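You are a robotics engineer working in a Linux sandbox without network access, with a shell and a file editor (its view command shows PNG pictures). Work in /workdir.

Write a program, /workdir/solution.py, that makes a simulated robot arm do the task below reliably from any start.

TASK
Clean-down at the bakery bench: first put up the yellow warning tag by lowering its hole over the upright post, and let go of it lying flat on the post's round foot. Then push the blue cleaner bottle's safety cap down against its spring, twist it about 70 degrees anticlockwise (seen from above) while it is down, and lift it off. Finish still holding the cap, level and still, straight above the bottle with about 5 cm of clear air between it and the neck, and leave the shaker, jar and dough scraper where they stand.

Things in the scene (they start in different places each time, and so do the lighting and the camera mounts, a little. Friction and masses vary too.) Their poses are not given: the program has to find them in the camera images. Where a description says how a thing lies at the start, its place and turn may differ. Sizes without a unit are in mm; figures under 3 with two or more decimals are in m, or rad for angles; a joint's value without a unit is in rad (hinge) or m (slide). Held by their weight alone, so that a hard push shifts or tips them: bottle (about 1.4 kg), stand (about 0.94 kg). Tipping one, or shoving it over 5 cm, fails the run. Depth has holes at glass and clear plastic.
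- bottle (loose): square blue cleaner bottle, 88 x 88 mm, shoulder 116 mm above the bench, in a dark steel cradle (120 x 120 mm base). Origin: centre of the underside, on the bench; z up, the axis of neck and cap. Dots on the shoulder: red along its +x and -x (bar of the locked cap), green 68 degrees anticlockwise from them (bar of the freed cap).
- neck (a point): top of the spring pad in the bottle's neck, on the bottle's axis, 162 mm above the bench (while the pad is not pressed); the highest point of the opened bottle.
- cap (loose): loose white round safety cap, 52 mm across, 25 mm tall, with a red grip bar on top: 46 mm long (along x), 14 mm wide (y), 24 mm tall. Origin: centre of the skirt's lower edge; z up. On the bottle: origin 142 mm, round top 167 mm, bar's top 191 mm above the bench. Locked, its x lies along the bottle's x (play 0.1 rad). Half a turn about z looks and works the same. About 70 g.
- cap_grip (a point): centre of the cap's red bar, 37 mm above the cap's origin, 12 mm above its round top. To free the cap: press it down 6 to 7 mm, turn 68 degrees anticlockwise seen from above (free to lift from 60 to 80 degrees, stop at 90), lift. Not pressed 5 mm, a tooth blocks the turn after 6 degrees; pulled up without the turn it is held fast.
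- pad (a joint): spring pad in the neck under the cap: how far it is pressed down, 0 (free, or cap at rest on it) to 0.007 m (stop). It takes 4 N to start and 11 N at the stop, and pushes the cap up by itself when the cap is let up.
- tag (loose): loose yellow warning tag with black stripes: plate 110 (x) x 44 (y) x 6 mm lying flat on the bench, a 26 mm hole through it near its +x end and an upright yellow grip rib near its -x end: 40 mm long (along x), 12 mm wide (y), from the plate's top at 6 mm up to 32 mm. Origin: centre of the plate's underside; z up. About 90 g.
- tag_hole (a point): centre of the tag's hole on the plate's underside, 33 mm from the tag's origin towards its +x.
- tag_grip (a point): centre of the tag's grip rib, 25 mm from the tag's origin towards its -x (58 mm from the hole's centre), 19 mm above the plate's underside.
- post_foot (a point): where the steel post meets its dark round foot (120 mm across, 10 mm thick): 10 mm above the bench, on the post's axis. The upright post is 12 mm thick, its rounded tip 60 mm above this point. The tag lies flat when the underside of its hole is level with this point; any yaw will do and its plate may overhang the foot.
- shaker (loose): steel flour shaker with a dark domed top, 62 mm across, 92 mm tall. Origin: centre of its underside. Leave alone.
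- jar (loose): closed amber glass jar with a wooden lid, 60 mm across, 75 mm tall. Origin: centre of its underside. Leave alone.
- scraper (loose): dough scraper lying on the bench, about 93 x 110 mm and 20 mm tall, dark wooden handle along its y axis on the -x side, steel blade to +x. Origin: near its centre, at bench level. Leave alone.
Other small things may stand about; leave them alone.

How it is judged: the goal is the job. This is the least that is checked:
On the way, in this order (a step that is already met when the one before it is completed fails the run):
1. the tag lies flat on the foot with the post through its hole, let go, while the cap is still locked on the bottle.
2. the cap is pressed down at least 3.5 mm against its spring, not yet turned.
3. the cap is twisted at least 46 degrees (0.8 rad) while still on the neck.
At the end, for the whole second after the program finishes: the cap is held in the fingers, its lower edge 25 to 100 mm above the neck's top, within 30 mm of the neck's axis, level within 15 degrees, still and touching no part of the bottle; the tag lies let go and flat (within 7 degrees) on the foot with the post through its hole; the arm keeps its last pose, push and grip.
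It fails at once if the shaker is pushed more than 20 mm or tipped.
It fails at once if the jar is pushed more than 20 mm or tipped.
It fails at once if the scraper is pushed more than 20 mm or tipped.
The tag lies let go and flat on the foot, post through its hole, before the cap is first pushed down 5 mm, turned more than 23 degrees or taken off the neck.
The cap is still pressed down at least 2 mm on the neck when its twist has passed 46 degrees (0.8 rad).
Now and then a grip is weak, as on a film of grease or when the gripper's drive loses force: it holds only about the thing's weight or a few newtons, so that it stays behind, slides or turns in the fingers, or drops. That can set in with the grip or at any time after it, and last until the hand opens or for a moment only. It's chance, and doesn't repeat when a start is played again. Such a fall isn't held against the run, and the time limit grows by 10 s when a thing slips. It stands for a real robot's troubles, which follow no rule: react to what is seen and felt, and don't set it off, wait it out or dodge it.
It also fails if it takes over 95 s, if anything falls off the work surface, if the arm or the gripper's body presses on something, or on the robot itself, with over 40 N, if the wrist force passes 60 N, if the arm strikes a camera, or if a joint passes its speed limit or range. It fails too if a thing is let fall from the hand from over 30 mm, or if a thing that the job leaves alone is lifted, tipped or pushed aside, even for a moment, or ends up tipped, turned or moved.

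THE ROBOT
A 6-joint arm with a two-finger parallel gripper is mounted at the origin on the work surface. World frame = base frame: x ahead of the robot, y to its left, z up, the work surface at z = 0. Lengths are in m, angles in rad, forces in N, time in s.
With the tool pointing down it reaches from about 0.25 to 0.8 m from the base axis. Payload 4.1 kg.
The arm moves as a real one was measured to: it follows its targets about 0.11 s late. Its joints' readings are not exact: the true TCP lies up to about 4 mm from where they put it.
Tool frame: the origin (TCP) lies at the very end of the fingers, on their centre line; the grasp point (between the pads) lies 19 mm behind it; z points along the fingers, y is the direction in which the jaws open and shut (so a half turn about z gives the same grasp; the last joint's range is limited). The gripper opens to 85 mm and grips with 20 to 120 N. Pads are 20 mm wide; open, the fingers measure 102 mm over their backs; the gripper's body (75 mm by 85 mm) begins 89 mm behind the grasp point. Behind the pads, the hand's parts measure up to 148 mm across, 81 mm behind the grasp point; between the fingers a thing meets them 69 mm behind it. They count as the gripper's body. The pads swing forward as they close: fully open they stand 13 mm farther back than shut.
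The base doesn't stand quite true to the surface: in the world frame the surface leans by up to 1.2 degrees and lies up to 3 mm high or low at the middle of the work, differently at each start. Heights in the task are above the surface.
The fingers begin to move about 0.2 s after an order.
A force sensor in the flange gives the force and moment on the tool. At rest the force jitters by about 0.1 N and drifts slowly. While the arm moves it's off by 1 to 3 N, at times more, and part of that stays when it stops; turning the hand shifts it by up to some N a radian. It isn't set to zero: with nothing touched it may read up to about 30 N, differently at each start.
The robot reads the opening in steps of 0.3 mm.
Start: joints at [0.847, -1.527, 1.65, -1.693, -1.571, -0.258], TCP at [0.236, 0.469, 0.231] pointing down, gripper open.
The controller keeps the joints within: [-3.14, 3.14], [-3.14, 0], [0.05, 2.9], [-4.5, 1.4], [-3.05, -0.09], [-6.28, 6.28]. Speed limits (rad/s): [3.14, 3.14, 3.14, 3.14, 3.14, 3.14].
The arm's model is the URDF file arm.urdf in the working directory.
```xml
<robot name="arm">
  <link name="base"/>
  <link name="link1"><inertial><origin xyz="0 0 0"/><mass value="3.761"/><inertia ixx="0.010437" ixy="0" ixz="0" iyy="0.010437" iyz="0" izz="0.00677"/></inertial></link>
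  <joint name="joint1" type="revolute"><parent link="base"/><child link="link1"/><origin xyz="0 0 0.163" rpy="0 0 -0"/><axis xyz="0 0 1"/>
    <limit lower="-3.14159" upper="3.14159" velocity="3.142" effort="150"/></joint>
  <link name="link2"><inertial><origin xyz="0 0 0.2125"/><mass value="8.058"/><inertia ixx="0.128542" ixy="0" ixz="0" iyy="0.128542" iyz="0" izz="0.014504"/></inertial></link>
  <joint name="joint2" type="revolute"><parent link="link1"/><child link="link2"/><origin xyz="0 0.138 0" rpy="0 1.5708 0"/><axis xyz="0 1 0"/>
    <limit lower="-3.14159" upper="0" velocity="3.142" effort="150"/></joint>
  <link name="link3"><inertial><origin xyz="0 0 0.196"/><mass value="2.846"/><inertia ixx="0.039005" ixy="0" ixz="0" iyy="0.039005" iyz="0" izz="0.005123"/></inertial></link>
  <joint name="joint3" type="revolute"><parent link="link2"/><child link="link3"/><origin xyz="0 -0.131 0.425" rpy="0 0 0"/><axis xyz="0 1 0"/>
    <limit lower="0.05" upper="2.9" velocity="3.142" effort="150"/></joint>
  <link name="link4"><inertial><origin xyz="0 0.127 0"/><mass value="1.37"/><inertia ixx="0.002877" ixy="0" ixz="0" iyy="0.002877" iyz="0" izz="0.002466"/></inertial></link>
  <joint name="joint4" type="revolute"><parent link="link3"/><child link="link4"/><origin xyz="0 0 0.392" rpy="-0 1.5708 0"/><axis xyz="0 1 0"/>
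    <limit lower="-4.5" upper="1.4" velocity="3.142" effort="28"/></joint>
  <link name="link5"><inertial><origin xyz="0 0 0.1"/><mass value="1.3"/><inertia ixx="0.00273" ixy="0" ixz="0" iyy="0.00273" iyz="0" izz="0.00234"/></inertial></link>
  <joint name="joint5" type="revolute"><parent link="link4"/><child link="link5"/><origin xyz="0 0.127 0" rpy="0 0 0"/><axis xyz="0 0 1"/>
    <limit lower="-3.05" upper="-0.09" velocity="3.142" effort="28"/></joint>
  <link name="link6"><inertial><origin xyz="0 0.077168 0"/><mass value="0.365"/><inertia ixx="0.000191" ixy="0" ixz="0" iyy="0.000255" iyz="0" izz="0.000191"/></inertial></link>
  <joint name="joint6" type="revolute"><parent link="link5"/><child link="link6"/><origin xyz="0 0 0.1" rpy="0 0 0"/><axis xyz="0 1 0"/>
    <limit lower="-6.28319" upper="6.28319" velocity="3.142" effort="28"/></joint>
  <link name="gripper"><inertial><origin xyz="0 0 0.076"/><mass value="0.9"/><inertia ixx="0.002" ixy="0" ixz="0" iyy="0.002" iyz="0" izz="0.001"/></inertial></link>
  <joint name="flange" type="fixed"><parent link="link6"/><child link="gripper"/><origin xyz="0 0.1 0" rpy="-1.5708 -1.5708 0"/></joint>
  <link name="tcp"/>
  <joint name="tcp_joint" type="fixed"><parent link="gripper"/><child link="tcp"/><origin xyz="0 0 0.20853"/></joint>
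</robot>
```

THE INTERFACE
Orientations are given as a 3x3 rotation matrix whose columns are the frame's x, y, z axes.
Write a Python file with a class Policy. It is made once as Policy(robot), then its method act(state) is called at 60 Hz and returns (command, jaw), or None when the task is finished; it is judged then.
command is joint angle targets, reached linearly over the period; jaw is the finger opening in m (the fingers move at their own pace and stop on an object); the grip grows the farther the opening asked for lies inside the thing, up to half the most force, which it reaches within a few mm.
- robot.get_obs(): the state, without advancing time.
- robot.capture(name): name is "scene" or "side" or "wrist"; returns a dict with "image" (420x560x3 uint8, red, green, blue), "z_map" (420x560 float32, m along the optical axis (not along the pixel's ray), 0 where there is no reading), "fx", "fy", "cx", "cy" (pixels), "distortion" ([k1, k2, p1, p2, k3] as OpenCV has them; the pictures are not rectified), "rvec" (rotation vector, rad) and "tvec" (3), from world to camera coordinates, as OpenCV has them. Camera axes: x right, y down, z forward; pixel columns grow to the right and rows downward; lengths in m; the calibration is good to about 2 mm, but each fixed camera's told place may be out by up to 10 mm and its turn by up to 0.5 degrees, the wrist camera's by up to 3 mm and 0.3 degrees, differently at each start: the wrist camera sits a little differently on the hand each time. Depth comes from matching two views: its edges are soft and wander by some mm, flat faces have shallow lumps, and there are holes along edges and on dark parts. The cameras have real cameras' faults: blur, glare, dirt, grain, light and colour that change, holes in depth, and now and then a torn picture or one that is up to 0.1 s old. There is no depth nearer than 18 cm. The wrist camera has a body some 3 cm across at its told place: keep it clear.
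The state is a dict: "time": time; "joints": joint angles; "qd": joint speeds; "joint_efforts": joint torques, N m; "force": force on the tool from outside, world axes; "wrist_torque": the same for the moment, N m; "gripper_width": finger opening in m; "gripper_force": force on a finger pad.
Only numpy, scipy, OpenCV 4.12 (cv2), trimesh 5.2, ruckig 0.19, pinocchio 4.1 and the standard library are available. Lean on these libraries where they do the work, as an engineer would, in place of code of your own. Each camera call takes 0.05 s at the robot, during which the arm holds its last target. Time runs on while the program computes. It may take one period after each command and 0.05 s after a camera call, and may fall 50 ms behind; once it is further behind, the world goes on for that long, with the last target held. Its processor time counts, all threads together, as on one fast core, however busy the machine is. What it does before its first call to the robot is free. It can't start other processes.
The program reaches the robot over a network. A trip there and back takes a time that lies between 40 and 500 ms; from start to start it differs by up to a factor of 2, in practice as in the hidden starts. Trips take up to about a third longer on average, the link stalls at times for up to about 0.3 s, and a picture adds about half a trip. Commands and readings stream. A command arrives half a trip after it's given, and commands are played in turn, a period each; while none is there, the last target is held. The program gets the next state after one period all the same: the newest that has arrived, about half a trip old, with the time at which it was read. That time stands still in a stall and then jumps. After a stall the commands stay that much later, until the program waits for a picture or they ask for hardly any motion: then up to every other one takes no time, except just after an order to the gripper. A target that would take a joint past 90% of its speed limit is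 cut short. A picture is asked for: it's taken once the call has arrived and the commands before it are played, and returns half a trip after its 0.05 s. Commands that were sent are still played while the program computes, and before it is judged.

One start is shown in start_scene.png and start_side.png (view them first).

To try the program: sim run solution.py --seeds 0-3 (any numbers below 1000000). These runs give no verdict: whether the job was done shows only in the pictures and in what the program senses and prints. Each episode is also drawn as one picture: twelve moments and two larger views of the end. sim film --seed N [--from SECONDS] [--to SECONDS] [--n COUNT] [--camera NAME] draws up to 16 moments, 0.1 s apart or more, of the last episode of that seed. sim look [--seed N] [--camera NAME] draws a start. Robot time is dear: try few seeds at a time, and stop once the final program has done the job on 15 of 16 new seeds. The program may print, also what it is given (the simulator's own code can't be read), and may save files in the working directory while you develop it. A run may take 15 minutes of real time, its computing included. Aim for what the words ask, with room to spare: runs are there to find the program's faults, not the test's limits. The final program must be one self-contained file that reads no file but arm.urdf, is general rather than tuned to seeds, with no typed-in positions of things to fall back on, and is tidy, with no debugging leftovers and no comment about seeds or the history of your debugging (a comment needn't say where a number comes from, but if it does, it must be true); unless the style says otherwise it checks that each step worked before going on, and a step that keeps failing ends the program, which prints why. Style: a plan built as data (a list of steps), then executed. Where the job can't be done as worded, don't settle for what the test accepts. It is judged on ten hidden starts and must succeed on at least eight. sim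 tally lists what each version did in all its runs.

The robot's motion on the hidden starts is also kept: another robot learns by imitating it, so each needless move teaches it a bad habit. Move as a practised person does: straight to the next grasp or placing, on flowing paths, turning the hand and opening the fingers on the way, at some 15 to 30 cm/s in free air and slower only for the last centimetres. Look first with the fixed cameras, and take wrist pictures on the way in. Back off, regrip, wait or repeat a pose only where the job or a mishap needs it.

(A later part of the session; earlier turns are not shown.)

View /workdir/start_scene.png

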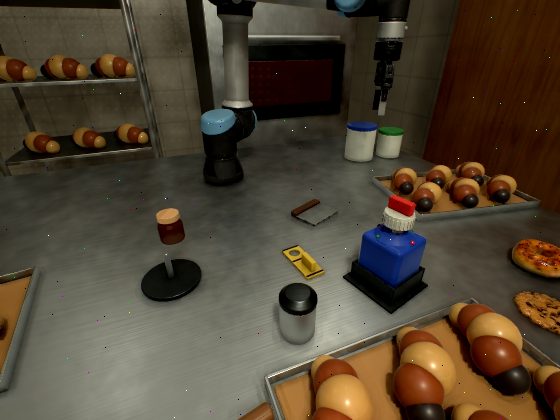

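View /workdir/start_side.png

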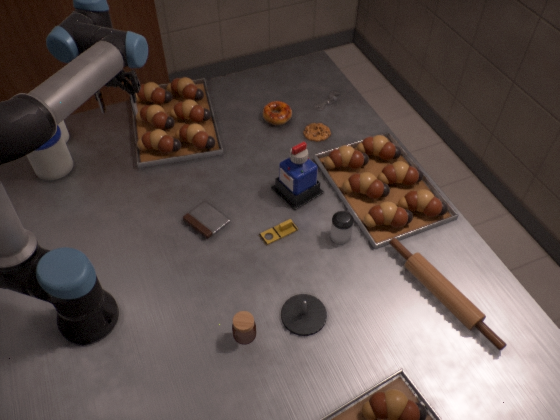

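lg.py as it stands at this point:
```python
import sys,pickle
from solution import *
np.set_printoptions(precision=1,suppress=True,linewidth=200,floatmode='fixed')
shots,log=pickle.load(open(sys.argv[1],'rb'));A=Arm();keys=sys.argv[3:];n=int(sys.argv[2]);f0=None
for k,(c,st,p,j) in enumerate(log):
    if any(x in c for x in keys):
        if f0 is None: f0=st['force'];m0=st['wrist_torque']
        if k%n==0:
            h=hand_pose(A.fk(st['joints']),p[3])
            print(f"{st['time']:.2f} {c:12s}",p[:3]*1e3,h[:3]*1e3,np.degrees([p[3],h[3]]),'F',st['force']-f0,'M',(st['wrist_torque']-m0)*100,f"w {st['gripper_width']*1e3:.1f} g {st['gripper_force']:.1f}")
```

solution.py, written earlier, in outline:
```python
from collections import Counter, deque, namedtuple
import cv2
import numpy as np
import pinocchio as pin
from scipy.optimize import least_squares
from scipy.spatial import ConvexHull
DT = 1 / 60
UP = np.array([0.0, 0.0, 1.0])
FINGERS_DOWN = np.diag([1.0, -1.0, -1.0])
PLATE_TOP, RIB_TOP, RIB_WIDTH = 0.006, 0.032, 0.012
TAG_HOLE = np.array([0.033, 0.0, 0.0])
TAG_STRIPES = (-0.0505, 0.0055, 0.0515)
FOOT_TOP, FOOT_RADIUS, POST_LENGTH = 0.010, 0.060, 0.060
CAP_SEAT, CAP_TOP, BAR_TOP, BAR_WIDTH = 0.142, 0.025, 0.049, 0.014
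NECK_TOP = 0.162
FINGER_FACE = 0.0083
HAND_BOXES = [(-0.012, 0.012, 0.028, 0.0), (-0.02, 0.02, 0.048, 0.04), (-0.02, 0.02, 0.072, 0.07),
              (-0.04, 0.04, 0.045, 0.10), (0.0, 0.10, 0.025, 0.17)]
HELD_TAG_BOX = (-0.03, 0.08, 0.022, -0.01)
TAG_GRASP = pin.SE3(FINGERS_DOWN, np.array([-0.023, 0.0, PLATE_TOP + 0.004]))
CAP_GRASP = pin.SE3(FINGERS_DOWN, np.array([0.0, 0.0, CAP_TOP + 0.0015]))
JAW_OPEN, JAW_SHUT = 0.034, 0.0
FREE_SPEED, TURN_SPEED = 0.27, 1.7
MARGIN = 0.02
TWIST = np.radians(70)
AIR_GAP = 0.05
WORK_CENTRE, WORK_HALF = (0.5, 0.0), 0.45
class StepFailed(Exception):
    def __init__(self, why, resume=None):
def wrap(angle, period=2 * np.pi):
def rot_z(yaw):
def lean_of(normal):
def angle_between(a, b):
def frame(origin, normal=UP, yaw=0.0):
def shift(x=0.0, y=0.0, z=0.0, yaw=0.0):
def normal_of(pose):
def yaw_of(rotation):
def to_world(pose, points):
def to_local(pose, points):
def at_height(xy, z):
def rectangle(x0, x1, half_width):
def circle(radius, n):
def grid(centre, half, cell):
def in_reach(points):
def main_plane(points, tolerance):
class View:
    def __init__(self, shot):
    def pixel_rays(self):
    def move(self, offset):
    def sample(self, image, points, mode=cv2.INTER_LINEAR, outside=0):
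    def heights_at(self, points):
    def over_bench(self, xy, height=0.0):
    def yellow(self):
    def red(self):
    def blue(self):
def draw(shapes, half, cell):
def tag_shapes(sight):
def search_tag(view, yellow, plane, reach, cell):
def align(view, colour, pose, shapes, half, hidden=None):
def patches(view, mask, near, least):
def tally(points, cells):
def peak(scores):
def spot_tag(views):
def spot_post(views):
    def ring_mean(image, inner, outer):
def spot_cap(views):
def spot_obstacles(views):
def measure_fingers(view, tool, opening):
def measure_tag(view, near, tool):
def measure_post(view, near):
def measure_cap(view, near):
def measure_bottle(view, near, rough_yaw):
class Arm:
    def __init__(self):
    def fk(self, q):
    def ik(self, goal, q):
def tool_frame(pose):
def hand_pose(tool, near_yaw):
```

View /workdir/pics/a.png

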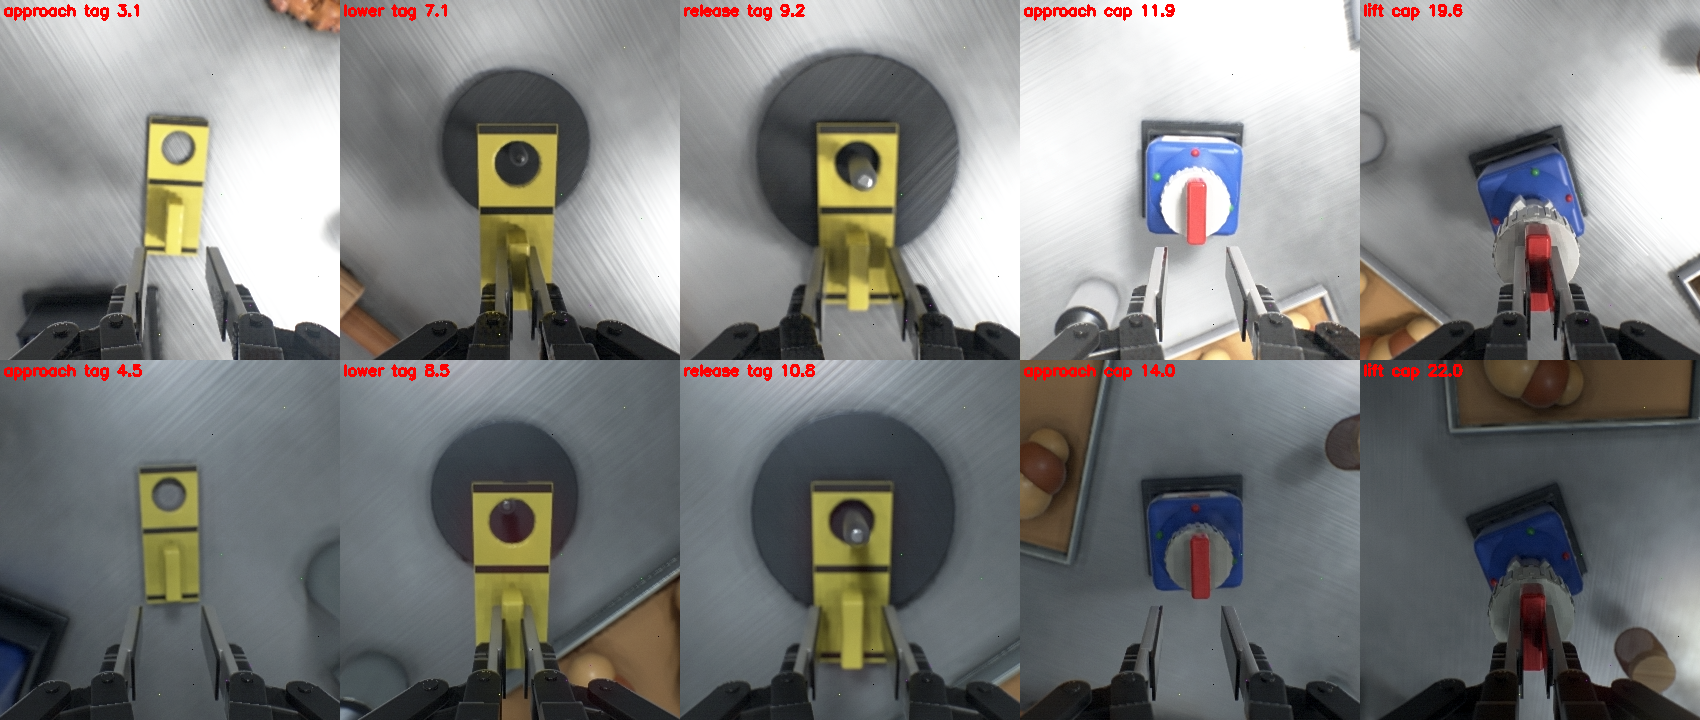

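```bash
cd /workdir; cat > v7.py <<'E'
import sys,pickle,glob
from solution import *
A=Arm();R=[]
for f in sorted(glob.glob('runs/*')):
    n,c,s,st=pickle.load(open(f,'rb'))[0][-1];v=View(s);T=A.fk(st['joints']);L=to_local(T,v.xyz)
    z=cv2.applyColorMap(np.clip((L[...,2]+.025)/.05*255,0,255).astype('uint8'),cv2.COLORMAP_TURBO);z[~v.valid]=0
    R.append(cv2.resize(np.hstack([s['image'][180:330,210:360,::-1],z[180:330,210:360]]),None,fx=3,fy=3,interpolation=0))
    m=v.valid&(np.hypot(L[...,0],L[...,1])<.024)&(L[...,0]>.012)&(abs(L[...,1])>.008)&(L[...,2]<.025)&(L[...,2]>-.008)
    p=main_plane(v.xyz[m],.001);print(m.sum(),to_local(T,p.translation),np.degrees(lean_of(normal_of(p))), np.percentile(L[m][:,2],[10,50,90]))
cv2.imwrite('pics/a.png',np.vstack(R))
E
python3 v7.py; python3 lg.py $(ls runs/*|head -1) 4 lower release | tail -22
```

View /workdir/pics/a.png

View /workdir/pics/film_16_1.png

```text
436 [ 0.01680362 -0.00408879  0.00194439] [ 6.03775501 -3.50290389  0.        ] [0.00115586 0.00231615 0.0106805 ]
441 [0.01620304 0.00127032 0.00208251] [ 0.87138868  1.00753713 -0.        ] [0.00137724 0.00228534 0.00788063]
7.53 lower tag    [ 682.0 -169.3   86.5] [ 683.1 -169.8   99.7] [236.8 236.8] F [-0.2  1.0  0.5] M [9.3 6.6 1.2] w 7.8 g 61.5
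7.59 lower tag    [ 682.0 -169.3   81.9] [ 682.6 -169.6   96.2] [236.8 236.8] F [-0.3  0.7  0.1] M [10.5  8.0  0.3] w 7.8 g 61.4
7.66 lower tag    [ 682.0 -169.2   77.1] [ 682.3 -169.4   91.9] [236.8 236.8] F [-0.5  0.5  0.2] M [8.1 6.8 0.1] w 7.8 g 61.4
7.72 lower tag    [ 681.9 -169.2   71.6] [ 682.0 -169.3   87.2] [236.8 236.8] F [-0.8  0.9 -0.3] M [ 9.7  6.6 -0.9] w 7.8 g 61.4
7.79 lower tag    [ 681.9 -169.2   64.8] [ 682.0 -169.3   82.5] [236.8 236.8] F [-0.2  1.0  0.2] M [ 8.2  6.0 -0.3] w 7.8 g 61.4
7.86 lower tag    [ 681.9 -169.2   57.1] [ 682.0 -169.2   77.7] [236.8 236.8] F [0.1 0.5 1.0] M [6.9 5.1 0.1] w 7.8 g 61.4
7.92 lower tag    [ 681.9 -169.1   49.1] [ 682.0 -169.2   72.2] [236.8 236.8] F [-0.5  1.3  1.0] M [ 8.0  5.4 -0.4] w 7.8 g 61.4
7.99 lower tag    [ 681.9 -169.1   41.3] [ 682.0 -169.2   65.7] [236.8 236.8] F [-1.2 -0.0  0.3] M [7.5 5.6 1.0] w 7.8 g 61.4
8.06 lower tag    [ 681.9 -169.1   34.7] [ 682.0 -169.2   58.2] [236.8 236.8] F [-0.2  0.9 -0.2] M [ 8.9  4.7 -0.2] w 7.8 g 61.4
8.12 lower tag    [ 681.9 -169.1   30.5] [ 681.9 -169.1   50.4] [236.8 236.8] F [-0.9  0.7  0.5] M [ 9.0  7.8 -0.2] w 7.8 g 61.4
8.19 lower tag    [ 681.9 -169.1   28.1] [ 681.8 -169.1   42.7] [236.8 236.8] F [-0.4  1.1  0.2] M [ 8.4  6.0 -0.2] w 7.8 g 61.4
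8.26 lower tag    [ 681.9 -169.1   26.2] [ 681.7 -169.0   36.1] [236.8 236.8] F [ 0.3  0.3 -0.5] M [ 7.8  6.0 -0.1] w 7.8 g 61.4
8.32 lower tag    [ 681.9 -169.0   24.7] [ 681.7 -169.0   31.5] [236.8 236.8] F [-0.4 -0.5  0.1] M [8.4 5.8 1.2] w 7.8 g 61.4
8.39 lower tag    [ 681.9 -169.0   24.1] [ 681.7 -169.0   28.6] [236.8 236.8] F [-0.6  0.3  0.2] M [ 8.8  6.5 -0.8] w 7.8 g 61.4
8.46 lower tag    [ 681.9 -169.0   24.0] [ 681.7 -169.0   26.4] [236.8 236.8] F [-0.5  0.7  0.2] M [8.0 5.7 0.5] w 7.8 g 61.4
8.53 release tag  [ 681.9 -169.0   24.0] [ 681.7 -169.0   25.0] [236.8 236.8] F [-0.5  0.8 -0.2] M [8.7 5.8 0.5] w 7.8 g 61.4
8.59 release tag  [ 681.9 -169.0   24.0] [ 681.7 -169.0   24.2] [236.8 236.8] F [-0.3  0.6 -0.2] M [ 7.6  6.4 -1.7] w 7.8 g 61.4
8.66 release tag  [ 681.9 -169.0   24.0] [ 681.8 -169.0   24.0] [236.8 236.8] F [-0.6  0.5  0.8] M [ 9.3 11.6 -0.9] w 7.8 g 61.5
8.72 release tag  [ 681.9 -169.0   24.0] [ 681.8 -169.0   24.0] [236.8 236.8] F [-0.4  0.6  0.8] M [ 9.0 10.1 -0.1] w 7.8 g 61.5
8.79 release tag  [ 681.9 -169.0   24.0] [ 681.8 -169.0   24.0] [236.8 236.8] F [-0.2  0.6  0.2] M [ 8.9  6.2 -0.5] w 8.5 g 53.3
8.86 release tag  [ 681.9 -169.0   24.0] [ 681.8 -169.0   23.9] [236.8 236.8] F [-0.4  0.5  1.0] M [ 7.0  6.6 -0.5] w 17.7 g 0.0
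8.93 release tag  [ 681.9 -169.0   24.0] [ 681.9 -169.0   24.0] [236.8 236.8] F [-0.4  0.5  1.4] M [7.7 7.0 0.4] w 27.6 g 0.0
```

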